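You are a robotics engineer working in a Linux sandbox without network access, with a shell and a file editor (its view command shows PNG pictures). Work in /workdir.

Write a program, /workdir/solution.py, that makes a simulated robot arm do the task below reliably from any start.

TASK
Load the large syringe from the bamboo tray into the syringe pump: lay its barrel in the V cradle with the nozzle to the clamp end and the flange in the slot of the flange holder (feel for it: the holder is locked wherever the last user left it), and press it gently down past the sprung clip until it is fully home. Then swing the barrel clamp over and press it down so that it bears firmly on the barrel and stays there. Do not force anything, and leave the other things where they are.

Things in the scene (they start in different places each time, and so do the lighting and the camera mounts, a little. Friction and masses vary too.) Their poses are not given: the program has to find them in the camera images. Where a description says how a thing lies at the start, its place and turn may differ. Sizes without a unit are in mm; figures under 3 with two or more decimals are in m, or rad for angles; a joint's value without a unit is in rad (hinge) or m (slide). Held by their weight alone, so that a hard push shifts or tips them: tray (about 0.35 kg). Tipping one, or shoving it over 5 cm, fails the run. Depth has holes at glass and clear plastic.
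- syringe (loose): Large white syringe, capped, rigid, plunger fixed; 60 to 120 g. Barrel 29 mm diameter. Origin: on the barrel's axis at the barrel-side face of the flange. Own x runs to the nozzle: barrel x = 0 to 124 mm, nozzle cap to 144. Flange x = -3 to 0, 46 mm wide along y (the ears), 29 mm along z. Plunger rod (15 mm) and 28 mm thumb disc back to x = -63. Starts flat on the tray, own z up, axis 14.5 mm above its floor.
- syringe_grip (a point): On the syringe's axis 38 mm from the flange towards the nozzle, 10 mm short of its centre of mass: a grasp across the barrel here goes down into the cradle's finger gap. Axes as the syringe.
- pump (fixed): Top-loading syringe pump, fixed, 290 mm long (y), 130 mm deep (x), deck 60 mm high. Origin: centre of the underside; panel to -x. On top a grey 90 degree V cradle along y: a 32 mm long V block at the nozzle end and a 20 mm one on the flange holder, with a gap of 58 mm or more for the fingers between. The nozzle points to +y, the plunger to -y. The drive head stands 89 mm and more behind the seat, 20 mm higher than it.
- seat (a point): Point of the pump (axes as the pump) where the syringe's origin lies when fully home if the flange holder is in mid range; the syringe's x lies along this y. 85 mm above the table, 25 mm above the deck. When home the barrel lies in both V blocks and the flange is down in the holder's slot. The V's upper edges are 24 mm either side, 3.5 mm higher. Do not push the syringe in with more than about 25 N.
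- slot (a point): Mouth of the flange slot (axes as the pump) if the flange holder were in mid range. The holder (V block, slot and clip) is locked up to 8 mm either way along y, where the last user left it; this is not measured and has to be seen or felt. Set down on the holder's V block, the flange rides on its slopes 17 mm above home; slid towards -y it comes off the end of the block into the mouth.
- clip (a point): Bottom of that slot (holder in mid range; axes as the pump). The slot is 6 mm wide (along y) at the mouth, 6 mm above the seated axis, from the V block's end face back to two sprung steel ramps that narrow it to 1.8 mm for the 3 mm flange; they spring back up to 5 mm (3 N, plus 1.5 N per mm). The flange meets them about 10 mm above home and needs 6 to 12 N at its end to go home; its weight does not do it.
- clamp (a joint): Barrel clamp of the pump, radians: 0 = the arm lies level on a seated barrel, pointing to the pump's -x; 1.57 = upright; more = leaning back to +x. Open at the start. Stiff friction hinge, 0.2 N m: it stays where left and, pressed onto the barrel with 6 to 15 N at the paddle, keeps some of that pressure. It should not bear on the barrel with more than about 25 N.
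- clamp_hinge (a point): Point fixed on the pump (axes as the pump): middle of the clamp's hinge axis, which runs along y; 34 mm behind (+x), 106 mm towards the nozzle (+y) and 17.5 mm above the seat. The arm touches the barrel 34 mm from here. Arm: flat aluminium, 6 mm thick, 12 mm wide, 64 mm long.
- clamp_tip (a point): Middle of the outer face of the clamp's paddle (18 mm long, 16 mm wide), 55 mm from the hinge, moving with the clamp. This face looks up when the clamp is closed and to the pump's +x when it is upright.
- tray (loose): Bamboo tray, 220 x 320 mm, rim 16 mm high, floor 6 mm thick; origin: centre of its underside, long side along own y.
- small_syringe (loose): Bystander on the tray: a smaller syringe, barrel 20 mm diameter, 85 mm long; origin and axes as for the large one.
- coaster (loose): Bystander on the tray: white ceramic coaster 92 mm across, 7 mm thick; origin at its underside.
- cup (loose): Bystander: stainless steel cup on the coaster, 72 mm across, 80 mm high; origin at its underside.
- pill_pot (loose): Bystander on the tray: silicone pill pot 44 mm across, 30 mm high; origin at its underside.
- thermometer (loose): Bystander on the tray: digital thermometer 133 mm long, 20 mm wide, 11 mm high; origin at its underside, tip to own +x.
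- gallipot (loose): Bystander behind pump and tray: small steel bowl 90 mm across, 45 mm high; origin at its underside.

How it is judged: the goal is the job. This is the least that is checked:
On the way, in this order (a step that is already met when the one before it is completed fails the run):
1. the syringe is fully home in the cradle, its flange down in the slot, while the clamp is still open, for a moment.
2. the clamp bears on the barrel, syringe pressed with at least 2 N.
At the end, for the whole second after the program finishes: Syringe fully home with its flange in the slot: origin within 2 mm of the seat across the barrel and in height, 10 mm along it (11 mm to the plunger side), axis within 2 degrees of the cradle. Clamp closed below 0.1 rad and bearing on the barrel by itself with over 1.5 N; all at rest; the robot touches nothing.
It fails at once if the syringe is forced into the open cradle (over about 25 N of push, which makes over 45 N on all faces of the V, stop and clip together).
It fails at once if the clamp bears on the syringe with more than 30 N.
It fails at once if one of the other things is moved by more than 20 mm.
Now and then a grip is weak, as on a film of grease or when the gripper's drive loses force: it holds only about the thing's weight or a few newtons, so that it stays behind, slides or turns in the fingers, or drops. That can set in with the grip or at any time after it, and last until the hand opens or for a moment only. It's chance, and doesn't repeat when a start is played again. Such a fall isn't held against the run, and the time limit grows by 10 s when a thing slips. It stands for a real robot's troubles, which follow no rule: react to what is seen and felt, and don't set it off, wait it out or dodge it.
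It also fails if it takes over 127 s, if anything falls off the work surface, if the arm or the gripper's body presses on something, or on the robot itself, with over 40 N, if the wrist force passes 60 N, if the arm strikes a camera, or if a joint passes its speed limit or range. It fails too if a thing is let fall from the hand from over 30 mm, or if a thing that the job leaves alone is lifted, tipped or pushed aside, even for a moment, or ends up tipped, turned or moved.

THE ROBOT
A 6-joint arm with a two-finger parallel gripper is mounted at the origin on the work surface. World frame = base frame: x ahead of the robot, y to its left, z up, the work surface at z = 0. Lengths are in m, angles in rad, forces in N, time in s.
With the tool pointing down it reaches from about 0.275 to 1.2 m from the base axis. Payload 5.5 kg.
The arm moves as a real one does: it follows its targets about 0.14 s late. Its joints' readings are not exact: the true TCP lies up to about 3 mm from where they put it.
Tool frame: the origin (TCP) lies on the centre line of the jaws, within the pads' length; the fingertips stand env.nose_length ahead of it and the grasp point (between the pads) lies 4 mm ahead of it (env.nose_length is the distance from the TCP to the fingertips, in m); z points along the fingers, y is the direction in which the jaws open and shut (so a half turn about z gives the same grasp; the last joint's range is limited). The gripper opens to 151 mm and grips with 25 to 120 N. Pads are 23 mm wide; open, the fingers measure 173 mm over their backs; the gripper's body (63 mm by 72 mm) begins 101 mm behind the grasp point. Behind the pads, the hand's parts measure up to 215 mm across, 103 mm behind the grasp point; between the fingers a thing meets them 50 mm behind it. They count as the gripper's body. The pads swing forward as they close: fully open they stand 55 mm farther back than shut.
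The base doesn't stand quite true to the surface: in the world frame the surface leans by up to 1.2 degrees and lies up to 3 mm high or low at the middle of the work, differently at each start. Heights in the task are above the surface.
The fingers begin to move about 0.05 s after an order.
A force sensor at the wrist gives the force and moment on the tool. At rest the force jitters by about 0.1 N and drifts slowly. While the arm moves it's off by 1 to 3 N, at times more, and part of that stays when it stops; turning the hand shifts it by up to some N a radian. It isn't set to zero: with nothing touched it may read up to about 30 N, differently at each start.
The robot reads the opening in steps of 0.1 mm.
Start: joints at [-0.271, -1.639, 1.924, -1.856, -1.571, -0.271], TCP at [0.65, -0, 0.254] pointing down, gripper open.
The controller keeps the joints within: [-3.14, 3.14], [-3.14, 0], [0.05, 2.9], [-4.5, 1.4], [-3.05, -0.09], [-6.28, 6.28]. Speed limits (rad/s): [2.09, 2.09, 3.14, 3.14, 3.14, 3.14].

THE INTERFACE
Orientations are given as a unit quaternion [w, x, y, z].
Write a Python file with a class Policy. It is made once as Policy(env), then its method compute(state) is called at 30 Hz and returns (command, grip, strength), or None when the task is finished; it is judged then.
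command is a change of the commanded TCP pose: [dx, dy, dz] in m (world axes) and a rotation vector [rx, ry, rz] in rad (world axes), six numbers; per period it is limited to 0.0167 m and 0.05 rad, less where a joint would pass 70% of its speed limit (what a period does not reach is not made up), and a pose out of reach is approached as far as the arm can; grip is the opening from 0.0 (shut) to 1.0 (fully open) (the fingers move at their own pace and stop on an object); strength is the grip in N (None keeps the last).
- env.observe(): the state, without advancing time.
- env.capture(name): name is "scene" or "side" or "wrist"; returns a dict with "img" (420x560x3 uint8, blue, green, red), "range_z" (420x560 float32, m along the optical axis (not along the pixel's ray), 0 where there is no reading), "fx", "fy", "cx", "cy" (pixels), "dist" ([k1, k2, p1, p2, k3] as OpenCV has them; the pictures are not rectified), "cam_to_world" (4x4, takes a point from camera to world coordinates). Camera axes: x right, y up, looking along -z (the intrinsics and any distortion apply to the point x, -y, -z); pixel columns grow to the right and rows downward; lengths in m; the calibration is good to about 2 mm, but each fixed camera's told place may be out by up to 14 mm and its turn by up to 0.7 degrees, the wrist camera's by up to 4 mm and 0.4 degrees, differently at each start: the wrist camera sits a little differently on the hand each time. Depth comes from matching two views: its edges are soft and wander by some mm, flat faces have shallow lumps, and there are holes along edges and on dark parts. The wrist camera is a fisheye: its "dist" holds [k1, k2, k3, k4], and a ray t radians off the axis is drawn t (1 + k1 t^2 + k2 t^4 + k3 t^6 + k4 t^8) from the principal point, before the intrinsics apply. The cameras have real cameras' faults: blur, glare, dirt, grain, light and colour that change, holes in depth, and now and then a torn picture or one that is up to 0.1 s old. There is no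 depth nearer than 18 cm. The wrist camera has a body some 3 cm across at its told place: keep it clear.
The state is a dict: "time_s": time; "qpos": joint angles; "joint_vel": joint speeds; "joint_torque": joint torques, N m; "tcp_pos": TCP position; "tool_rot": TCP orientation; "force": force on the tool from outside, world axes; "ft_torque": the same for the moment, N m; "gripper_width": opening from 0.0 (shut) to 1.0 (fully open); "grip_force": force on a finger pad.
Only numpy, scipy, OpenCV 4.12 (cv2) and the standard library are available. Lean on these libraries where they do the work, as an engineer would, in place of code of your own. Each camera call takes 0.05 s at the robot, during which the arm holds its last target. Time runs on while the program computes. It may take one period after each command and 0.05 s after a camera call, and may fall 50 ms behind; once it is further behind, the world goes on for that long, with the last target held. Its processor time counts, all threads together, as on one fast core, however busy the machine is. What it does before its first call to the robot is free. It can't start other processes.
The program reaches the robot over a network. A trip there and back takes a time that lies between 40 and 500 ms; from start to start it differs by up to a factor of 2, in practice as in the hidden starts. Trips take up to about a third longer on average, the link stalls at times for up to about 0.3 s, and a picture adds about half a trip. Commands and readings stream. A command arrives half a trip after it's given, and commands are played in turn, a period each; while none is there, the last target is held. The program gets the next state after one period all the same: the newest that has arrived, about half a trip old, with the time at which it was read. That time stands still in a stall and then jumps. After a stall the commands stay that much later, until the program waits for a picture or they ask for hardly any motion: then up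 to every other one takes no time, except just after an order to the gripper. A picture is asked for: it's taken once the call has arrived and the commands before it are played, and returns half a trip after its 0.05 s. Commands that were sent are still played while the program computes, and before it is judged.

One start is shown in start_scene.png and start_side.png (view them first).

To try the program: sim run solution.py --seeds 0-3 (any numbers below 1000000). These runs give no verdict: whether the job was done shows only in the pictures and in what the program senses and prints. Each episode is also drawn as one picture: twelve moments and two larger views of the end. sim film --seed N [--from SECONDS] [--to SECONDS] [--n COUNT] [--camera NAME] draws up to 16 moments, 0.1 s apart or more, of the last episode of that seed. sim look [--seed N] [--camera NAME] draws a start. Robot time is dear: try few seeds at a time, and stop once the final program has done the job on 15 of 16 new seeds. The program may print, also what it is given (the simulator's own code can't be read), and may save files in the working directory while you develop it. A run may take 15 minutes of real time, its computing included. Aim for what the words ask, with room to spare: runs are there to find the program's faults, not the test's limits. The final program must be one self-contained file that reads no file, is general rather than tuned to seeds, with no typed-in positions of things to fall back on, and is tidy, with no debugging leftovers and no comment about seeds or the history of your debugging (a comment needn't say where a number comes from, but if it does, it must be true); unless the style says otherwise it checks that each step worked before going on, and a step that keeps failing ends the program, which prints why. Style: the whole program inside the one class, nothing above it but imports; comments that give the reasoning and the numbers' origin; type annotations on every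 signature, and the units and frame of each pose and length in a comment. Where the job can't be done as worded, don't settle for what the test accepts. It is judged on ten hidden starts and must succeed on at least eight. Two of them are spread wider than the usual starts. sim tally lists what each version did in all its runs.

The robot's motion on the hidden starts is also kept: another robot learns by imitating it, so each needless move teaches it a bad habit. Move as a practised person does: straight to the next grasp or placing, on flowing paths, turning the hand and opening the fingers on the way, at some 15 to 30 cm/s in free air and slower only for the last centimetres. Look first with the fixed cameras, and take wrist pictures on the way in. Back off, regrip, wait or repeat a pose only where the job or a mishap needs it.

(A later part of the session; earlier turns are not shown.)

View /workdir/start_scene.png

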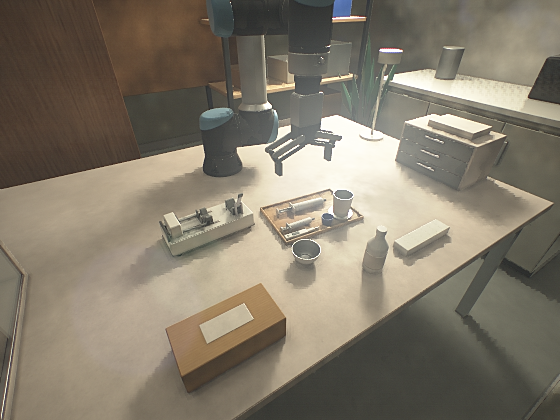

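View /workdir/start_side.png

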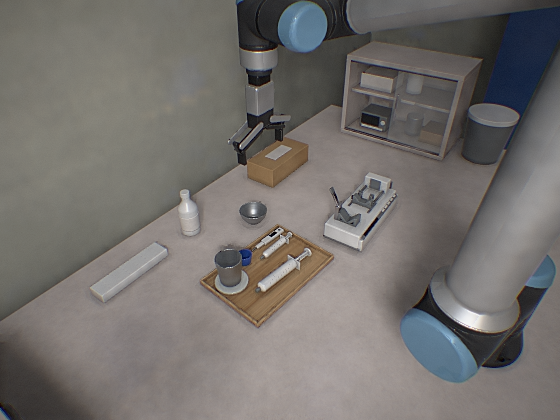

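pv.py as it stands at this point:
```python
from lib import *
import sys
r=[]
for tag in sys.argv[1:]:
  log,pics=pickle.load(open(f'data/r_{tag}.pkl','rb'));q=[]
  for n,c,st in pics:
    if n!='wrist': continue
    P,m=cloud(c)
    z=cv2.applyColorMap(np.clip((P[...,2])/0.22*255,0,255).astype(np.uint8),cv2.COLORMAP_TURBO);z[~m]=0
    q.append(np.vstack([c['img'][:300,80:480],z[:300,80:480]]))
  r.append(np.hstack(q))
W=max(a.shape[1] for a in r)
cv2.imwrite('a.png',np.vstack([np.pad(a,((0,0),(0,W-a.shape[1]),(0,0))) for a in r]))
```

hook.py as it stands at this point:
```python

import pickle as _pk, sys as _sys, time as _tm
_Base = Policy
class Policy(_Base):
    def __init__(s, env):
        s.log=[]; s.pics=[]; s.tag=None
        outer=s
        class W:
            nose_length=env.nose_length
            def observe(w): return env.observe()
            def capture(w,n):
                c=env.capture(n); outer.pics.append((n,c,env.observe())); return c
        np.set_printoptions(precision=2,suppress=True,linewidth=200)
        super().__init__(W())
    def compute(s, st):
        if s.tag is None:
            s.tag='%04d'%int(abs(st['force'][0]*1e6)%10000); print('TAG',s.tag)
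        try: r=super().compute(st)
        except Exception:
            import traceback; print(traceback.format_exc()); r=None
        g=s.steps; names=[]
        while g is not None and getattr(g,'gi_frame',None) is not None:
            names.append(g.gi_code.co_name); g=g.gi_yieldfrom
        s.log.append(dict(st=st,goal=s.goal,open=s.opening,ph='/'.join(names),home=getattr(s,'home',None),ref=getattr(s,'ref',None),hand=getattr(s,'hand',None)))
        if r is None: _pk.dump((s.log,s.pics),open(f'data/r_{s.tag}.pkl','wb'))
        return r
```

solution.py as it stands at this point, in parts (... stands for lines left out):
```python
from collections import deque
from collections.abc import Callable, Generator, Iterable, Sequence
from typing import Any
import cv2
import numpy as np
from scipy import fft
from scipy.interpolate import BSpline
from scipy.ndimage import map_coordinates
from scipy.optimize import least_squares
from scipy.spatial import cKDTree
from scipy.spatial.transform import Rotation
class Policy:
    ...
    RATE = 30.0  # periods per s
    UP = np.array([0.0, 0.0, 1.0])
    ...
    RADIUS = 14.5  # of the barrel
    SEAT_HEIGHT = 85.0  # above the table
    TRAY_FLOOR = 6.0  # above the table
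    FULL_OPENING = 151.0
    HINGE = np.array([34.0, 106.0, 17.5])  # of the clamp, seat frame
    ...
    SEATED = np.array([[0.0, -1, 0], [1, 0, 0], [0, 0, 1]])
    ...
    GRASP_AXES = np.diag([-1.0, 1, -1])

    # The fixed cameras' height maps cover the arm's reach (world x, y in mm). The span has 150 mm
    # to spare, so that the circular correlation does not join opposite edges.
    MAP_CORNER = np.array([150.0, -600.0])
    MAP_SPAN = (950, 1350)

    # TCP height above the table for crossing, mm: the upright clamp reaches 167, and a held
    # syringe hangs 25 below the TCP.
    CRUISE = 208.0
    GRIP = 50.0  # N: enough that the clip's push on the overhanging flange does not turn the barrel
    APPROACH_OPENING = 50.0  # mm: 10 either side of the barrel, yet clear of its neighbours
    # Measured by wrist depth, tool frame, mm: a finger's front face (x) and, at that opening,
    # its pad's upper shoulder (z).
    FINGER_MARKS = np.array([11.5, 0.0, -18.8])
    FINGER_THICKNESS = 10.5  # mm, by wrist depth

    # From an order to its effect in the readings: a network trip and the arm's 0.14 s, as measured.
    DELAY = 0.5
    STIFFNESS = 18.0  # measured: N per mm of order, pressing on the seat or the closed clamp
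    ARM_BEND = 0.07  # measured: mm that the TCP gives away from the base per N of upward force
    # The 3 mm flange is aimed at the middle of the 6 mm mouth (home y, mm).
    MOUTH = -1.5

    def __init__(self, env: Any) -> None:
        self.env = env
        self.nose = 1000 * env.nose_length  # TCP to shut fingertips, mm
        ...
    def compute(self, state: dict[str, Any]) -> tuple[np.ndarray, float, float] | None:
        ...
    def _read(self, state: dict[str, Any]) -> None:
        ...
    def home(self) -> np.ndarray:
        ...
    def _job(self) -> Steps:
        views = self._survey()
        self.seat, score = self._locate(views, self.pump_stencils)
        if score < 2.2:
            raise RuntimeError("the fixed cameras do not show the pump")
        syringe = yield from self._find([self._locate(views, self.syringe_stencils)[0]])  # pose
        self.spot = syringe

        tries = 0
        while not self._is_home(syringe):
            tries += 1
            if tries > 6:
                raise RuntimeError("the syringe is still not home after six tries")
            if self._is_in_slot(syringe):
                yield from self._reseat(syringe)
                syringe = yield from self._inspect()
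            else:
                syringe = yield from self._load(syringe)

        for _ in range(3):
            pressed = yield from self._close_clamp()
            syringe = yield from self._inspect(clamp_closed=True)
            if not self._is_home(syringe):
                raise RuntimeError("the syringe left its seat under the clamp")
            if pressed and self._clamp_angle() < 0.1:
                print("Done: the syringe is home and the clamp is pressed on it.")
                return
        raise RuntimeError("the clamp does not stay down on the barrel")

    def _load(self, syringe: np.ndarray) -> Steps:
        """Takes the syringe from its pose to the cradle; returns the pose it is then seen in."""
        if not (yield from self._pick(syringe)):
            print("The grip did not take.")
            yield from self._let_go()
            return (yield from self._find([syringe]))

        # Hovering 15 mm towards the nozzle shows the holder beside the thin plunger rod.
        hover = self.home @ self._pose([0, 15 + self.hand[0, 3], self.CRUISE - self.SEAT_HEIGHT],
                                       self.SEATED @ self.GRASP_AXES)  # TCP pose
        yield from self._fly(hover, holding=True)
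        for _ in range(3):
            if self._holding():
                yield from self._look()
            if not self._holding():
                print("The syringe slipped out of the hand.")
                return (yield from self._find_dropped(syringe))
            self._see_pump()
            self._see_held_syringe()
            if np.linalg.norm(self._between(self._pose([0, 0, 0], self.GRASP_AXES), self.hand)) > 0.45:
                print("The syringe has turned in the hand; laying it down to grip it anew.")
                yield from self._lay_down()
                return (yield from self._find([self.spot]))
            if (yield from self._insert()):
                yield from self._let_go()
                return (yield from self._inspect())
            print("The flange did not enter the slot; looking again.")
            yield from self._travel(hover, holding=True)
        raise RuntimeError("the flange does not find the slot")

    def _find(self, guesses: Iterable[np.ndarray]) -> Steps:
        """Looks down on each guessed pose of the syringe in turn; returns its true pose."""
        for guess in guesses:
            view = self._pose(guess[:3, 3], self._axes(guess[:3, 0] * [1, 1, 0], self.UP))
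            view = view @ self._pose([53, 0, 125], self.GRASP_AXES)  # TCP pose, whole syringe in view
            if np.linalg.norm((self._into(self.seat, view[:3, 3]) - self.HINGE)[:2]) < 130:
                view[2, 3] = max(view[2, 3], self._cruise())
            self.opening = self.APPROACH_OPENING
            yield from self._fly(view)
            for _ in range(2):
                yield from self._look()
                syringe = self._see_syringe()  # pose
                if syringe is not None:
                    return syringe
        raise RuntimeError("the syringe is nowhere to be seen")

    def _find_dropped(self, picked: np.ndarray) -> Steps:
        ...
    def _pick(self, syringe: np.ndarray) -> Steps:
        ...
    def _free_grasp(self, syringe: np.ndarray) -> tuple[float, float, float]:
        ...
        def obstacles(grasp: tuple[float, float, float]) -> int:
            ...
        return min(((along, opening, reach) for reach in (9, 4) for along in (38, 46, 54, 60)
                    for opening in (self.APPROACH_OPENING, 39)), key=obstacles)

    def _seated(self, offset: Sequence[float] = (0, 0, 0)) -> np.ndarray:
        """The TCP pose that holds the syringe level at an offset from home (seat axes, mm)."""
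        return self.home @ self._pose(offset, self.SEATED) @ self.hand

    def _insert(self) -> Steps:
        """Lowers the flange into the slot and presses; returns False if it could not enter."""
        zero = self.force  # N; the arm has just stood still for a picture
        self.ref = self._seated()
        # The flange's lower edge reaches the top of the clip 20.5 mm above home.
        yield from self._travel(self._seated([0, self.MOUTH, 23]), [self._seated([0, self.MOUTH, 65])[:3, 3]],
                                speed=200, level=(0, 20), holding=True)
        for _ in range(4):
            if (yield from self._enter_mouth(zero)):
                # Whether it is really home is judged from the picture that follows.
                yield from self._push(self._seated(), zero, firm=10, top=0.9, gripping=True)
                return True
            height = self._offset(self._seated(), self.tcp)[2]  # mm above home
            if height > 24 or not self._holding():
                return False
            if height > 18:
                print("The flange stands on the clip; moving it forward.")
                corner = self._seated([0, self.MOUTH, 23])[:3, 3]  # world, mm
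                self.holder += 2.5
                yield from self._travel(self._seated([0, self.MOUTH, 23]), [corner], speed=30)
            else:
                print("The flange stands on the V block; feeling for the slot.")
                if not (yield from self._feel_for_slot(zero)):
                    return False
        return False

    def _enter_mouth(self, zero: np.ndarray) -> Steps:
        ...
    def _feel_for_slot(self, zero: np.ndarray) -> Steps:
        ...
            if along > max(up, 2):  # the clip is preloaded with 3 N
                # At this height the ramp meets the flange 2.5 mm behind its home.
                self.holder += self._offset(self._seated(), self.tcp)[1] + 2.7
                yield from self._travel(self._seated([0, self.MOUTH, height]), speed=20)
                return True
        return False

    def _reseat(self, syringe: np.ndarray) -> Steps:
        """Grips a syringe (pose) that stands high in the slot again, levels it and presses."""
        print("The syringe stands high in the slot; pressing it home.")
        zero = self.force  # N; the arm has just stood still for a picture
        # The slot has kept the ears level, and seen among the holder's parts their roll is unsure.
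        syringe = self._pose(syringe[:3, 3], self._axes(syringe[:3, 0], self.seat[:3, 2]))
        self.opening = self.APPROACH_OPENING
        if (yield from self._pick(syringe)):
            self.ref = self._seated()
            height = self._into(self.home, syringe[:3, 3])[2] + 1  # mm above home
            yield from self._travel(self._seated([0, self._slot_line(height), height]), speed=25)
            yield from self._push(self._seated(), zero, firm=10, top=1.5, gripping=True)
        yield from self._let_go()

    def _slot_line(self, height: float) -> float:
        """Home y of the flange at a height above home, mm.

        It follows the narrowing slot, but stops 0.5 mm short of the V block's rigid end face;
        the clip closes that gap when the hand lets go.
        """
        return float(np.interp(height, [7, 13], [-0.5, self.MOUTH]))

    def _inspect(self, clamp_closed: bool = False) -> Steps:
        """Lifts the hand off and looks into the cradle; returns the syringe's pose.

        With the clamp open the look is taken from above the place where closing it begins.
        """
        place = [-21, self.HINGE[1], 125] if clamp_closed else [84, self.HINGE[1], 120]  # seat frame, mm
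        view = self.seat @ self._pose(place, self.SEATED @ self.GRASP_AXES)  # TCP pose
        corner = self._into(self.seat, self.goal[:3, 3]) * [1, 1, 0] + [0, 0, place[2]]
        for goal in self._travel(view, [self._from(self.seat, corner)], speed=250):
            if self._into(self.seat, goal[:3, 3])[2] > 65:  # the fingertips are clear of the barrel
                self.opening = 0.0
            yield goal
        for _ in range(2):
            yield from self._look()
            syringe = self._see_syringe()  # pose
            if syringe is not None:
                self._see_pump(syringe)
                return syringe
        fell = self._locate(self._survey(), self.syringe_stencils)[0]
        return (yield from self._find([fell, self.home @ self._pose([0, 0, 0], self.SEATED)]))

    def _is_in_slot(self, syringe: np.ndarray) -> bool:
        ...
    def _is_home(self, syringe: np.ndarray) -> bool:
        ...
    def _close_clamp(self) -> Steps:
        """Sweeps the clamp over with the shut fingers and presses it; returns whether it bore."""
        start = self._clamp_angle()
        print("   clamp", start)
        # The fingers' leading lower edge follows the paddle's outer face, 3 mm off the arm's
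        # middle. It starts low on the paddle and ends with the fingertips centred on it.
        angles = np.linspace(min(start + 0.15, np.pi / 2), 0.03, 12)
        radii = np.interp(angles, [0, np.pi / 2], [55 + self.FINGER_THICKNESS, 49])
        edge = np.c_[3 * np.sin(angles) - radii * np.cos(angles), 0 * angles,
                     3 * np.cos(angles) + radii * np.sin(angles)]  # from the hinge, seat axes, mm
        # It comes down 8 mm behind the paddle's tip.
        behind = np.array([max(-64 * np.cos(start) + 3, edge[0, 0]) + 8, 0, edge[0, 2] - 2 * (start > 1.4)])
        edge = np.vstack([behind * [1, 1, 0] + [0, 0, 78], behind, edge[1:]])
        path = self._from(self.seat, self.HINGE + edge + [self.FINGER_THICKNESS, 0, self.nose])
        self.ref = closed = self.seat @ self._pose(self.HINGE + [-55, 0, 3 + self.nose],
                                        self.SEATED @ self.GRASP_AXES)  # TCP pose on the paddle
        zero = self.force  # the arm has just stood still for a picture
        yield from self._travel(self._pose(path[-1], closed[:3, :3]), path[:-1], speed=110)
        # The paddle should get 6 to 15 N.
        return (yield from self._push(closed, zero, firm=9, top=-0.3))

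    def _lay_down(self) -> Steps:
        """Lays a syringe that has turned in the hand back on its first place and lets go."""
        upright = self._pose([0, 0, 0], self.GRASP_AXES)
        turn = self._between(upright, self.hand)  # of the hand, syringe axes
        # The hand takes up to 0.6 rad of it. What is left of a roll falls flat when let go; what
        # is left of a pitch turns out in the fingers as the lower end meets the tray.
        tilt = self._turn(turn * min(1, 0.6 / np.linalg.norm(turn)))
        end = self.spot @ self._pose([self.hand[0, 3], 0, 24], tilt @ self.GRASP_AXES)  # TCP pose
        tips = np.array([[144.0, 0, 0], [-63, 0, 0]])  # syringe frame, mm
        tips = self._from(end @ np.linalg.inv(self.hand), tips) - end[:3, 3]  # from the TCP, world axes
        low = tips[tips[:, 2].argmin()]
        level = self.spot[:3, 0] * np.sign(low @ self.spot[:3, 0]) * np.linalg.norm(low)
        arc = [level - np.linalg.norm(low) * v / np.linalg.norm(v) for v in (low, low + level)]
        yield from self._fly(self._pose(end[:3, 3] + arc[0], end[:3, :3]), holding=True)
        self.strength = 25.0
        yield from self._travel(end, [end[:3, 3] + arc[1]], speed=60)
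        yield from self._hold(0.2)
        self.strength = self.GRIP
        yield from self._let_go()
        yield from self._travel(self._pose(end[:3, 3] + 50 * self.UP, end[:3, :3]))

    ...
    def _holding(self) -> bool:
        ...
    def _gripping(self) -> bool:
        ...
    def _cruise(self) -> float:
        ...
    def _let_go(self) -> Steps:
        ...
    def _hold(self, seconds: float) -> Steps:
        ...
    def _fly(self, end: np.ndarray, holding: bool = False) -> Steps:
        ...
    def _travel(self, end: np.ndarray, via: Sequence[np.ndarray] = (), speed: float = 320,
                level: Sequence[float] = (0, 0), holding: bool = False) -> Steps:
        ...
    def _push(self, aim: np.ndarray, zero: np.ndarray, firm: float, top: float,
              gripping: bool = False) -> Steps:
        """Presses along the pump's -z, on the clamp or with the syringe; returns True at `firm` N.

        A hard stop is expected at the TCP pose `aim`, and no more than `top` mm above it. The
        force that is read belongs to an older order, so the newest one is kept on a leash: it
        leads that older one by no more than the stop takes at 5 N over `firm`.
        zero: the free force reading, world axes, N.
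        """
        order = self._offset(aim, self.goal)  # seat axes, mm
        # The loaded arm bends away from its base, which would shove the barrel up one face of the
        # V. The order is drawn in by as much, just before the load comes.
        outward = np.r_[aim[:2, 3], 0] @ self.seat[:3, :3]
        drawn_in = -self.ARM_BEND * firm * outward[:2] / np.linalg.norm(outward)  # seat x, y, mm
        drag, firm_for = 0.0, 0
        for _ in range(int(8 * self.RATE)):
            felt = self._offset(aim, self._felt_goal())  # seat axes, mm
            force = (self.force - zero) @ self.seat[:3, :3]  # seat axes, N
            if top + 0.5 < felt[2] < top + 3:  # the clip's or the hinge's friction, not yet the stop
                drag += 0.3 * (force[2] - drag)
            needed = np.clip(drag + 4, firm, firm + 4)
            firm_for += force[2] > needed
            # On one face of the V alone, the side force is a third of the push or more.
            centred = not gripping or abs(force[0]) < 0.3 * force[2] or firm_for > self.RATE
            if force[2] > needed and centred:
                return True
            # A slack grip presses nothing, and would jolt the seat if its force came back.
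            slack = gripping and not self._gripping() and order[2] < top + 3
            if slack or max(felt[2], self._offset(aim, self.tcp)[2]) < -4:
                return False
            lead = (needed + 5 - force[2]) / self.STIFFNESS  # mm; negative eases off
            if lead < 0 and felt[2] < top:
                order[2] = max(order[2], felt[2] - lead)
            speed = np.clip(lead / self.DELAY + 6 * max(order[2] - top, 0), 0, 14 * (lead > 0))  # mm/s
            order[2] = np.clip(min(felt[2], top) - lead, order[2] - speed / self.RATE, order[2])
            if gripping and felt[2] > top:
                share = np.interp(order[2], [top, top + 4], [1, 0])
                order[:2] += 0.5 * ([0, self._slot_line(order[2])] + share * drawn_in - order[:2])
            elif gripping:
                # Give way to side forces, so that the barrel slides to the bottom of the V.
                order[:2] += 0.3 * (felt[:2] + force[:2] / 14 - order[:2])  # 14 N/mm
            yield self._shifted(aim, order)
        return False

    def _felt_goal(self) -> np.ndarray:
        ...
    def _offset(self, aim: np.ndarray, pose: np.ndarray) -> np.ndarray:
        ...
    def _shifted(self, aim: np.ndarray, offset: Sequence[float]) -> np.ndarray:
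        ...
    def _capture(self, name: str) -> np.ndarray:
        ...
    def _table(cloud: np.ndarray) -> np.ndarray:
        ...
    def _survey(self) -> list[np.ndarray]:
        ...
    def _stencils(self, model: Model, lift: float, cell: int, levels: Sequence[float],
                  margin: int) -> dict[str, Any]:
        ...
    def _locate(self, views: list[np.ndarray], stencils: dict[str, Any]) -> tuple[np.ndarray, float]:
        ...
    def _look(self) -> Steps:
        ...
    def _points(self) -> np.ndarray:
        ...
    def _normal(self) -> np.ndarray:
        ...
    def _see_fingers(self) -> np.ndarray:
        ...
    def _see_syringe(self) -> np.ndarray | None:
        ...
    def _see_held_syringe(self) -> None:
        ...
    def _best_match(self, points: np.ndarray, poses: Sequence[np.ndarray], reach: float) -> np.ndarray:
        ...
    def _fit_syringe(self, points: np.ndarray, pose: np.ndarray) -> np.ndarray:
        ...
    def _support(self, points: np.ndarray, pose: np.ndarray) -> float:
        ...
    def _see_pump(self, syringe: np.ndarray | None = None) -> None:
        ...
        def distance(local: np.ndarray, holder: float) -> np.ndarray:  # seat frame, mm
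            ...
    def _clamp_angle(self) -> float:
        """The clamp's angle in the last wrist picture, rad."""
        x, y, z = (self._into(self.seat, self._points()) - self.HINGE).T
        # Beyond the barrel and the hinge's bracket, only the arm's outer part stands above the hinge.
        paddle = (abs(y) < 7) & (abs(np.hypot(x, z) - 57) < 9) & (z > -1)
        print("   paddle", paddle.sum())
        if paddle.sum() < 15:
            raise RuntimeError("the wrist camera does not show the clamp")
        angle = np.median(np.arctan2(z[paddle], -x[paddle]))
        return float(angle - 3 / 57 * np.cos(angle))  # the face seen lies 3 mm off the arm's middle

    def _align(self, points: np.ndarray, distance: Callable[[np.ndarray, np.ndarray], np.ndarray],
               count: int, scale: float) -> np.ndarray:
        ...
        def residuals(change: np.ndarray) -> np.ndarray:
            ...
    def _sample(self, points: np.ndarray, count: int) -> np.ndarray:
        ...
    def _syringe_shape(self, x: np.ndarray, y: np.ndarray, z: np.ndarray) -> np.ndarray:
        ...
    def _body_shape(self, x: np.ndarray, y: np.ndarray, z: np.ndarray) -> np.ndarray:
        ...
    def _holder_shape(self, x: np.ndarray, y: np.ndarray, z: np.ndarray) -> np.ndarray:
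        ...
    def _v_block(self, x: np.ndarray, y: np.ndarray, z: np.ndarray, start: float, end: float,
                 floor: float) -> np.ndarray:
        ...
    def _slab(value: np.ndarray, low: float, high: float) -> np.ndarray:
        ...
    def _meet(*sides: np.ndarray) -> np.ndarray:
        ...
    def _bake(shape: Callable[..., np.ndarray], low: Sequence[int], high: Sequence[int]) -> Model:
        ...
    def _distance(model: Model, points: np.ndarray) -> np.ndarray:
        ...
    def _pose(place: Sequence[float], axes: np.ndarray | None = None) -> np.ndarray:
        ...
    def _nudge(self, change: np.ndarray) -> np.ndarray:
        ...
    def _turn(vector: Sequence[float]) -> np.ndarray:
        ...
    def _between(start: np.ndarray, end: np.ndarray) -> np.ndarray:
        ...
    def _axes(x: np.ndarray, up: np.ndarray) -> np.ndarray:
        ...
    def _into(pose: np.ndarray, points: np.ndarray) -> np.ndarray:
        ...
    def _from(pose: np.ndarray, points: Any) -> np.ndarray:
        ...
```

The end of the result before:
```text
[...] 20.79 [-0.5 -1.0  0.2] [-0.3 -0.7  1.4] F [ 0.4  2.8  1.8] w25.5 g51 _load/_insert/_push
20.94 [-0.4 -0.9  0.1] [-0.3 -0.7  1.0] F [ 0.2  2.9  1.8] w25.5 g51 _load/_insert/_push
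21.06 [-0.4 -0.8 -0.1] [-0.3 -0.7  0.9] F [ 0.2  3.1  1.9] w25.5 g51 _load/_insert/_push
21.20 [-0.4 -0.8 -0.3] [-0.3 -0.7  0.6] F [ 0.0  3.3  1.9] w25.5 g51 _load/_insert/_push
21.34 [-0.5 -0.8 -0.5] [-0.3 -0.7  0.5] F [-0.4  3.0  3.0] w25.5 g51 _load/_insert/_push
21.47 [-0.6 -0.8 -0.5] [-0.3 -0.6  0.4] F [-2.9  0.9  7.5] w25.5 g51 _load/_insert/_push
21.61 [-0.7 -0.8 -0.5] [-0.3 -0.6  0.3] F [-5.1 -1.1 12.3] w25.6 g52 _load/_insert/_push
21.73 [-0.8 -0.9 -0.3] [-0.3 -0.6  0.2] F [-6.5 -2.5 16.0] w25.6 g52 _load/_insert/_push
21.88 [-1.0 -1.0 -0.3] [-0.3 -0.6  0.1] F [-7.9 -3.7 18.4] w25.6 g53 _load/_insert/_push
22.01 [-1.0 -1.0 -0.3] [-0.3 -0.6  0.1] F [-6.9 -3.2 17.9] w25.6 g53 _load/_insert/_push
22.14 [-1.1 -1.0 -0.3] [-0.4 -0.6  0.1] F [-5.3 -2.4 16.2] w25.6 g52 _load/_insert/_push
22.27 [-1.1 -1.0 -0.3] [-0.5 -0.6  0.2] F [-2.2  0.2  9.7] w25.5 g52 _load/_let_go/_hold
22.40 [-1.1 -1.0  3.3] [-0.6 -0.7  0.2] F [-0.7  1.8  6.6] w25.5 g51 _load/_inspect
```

```bash
cd /workdir; python3 - <<'E'
s=open('solution.py').read()
s=s.replace("DELAY = 0.5\n","DELAY = 0.55\n").replace("STIFFNESS = 18.0","STIFFNESS = 20.0").replace("ARM_BEND = 0.07","ARM_BEND = 0.09").replace("14 * (lead > 0)","12 * (lead > 0)")
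a=s.index("        tries = 0\n");b=s.index("    def _find(")
s=s[:a]+'''        tries = 0
        while not self._is_home(syringe):
            tries += 1
            if tries > 7:
                raise RuntimeError("the syringe is still not home after seven tries")
            step = self._reseat if self._is_in_slot(syringe) else self._load
            syringe = yield from step(syringe)

        for _ in range(3):
            pressed = yield from self._close_clamp()
            syringe = yield from self._inspect(self.OVER_PADDLE)
            if not self._is_home(syringe):
                raise RuntimeError("the syringe left its seat under the clamp")
            if pressed and self._clamp_angle() < 0.1:
                print("Done: the syringe is home and the clamp is pressed on it.")
                return
        raise RuntimeError("the clamp does not stay down on the barrel")

    def _load(self, syringe: np.ndarray) -> Steps:
        """Takes the syringe from its pose to the cradle; returns the pose it is then seen in."""
        if not (yield from self._pick(syringe)):
            print("The grip did not take.")
            yield from self._let_go()
            return (yield from self._find([syringe]))

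        # Hovering 15 mm towards the nozzle shows the holder beside the thin plunger rod.
        hover = self.home @ self._pose([0, 15 + self.hand[0, 3], self.CRUISE - self.SEAT_HEIGHT],
                                       self.SEATED @ self.GRASP_AXES)  # TCP pose
        for _ in range(3):
            yield from self._fly(hover, holding=True)
            if self._holding():
                yield from self._look()
            if not self._holding():
                print("The syringe slipped out of the hand.")
                return (yield from self._find_dropped(syringe))
            self._see_pump()
            self._see_held_syringe()
            # The 23 mm pads must fit between the V blocks, and the tilted hand above the deck.
            if not 34 < self.hand[0, 3] < 63 or np.linalg.norm(self._turn_in_hand()) > 0.45:
                print("The syringe sits badly in the hand; laying it down to grip it anew.")
                yield from self._lay_down()
                return (yield from self._find([self.spot]))
            zero = self.force  # N; the arm has just stood still for a picture
            if (yield from self._enter_slot(zero)):
                return (yield from self._press_home(zero, top=0.9))
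            print("The flange did not enter the slot; looking again.")
        raise RuntimeError("the flange does not find the slot")

'''+s[b:]
s=s.replace('''    def _insert(self) -> Steps:
        """Lowers the flange into the slot and presses; returns False if it could not enter."""
        zero = self.force  # N; the arm has just stood still for a picture
''','''    def _turn_in_hand(self) -> np.ndarray:
        """The hand's turn away from a square grasp, as a rotation vector in syringe axes."""
        return self._between(self._pose([0, 0, 0], self.GRASP_AXES), self.hand)

    def _enter_slot(self, zero: np.ndarray) -> Steps:
        """Brings the flange into the slot, by sight and if need be by feel; returns whether it is in.

        zero: the free force reading, world axes, N.
        """
''').replace('''                # Whether it is really home is judged from the picture that follows.
                yield from self._push(self._seated(), zero, firm=10, top=0.9, gripping=True)
''','')
a=s.index("    def _reseat(");b=s.index("    def _slot_line(")
s=s[:a]+'''    def _press_home(self, zero: np.ndarray, top: float) -> Steps:
        """Presses the held syringe past the clip and lets go; returns the pose it is then seen in.

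        zero: the free force reading, world axes, N. top: how much too high (mm) it may seat.
        """
        pressed = yield from self._push(self._seated(), zero, firm=9, top=top, gripping=True)
        yield from self._let_go()
        if not pressed:
            syringe = yield from self._inspect(self.OVER_GRIP)  # pose
            if not self._is_home(syringe):
                return syringe
        return (yield from self._inspect(self.BEHIND_CLAMP))

    def _reseat(self, syringe: np.ndarray) -> Steps:
        """Grips a syringe (pose) that stands high in the slot, levels it and presses it home."""
        print("The syringe stands high in the slot; gripping it again.")
        zero = self.force  # N; the arm has just stood still for a picture
        # The slot has kept the ears level, and seen among the holder's parts their roll is unsure.
        syringe = self._pose(syringe[:3, 3], self._axes(syringe[:3, 0], self.seat[:3, 2]))
        if not (yield from self._pick(syringe)):
            yield from self._let_go()
            return (yield from self._inspect(self.OVER_GRIP))
        self.ref = self._seated()
        height = self._into(self.home, syringe[:3, 3])[2] + 1  # mm above home
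        yield from self._travel(self._seated([0, self._slot_line(height), height]), speed=25)
        # No picture has shown this grip, so the seat's height is less sure.
        return (yield from self._press_home(zero, top=2.5))

'''+s[b:]
a=s.index("    def _inspect(");b=s.index("        for _ in range(2):\n            yield from self._look()\n            syringe = self._see_syringe()  # pose\n            if syringe is not None:\n                self._see_pump")
s=s[:a]+'''    def _inspect(self, place: Sequence[float]) -> Steps:
        """Draws the hand back to a place (seat frame, mm); returns the pose of the syringe seen."""
        view = self.seat @ self._pose(place, self.SEATED @ self.GRASP_AXES)  # TCP pose
        corner = self._from(self.goal, [0, 0, self.goal[2, 3] - view[2, 3]])  # world, mm
        for goal in self._travel(view, [corner], speed=250, level=(25, 0)):
            if place == self.BEHIND_CLAMP and self._into(self.seat, goal[:3, 3])[2] > 65:
                self.opening = 0.0  # the fingertips are clear of the barrel
            yield goal
'''+s[b:]
s=s.replace("""    # TCP height above the table for crossing""","""    # TCP places for a look into the cradle, seat frame, mm. Each is where the next move begins.
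    OVER_GRIP = (0, 50, 85)
    BEHIND_CLAMP = (84, 106, 120)
    OVER_PADDLE = (-21, 106, 125)
    # TCP height above the table for crossing""")
s=s.replace("""        upright = self._pose([0, 0, 0], self.GRASP_AXES)
        turn = self._between(upright, self.hand)  # of the hand, syringe axes
""","""        turn = self._turn_in_hand()
""").replace("""            raise RuntimeError("the wrist camera does not show the clamp")
""","""            return 2.2  # not seen: take it to be wide open
""").replace("""        start = self._clamp_angle()
""","""        start = self._clamp_angle()
        self.opening = 0.0
""")
open('solution.py','w').write(s)
s=open('hook.py').read()
s=s.replace("outer.pics.append((n,c,env.observe())); return c","outer.pics.append((n,c,env.observe()))\n                if DUMP: _pk.dump((outer.log,outer.pics),open(f'data/r_{outer.tag}.pkl','wb'))\n                return c").replace("_Base = Policy","DUMP=False\n_Base = Policy")
open('hook.py','w').write(s)
E
F='paddle|drawn|fingers'
(cat solution.py hook.py drop.py; echo DUMP=True) > dev.py; sim run dev.py --seeds 1 | grep -v -E "$F"; python3 pv.py 7462
```

View /workdir/a.png

```text
seed 1: ran (47.24 s, 2.05 s of it while the program computed)
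  peaks (forces smoothed over 0.04 s; joint_speed as a share of its limit): {'wrist_N': 12.25, 'joint_speed': 0.53}
  printed:
    TAG 7462
       locate [ 492. -207.   85.] 0.1672546529862158 3.592142
       locate [465.  112.5  20.5] 1.590232987943527 3.4695296
       support 4329 0
       ends [ 34.26 328.82 -61.17  47.13 433.03 -61.05]
    The syringe slipped out of the hand.
       locate [595.  177.5  20.5] 2.2790832778084997 2.5427544
       support 4797 216
       ends [  0.64  22.03  -2.47  -8.61 126.18   7.11]
       pump [-0.24  0.54  3.51] [0.07 0.31 3.71] -2.8337964825406017 0.7603125 536
       support 2628 0
       hand [28.45 -3.85 12.54] [18.64 -4.65 -0.98] 2628
    The syringe sits badly in the hand; laying it down to grip it anew.
       support 4455 0
       ends [ 55.97 324.98 -65.17  73.83 428.45 -65.2 ]
       pump [ 0.03 -0.04 -0.11] [ 0.07  0.03 -0.09] -2.7182748151877196 0.741875 509
       support 2844 0
       hand [38.09  0.11 12.7 ] [ 1.68 -0.22  0.08] 2844
       support 4212 0
       pump [ 0.29 -0.07  0.08] [-0.06  0.19 -0.16] -2.834980061165873 0.7859375 408
       ends [ -0.05   0.84  11.9   -0.4  105.28   1.04]
       ends [ -0.05   0.84  11.9   -0.4  105.28   1.04]
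    The syringe stands high in the slot; gripping it again.
       support 5067 99
       pump [ 0.48 -0.41 -0.35] [0.02 0.03 0.22] 0.018313673047015002 0.7475 527
       ends [ -0.12   0.58   0.26   0.34 105.57   0.15]
       clamp 1.914552421849194
       support 4374 738
       pump [-0.21  0.02  0.19] [-0.32  0.24 -0.12] -1.3674271550291366 0.7309375 454
       ends [  0.19   0.58   0.43  -0.38 105.58   0.53]
    Done: the syringe is home and the clamp is pressed on it.
1 run
```

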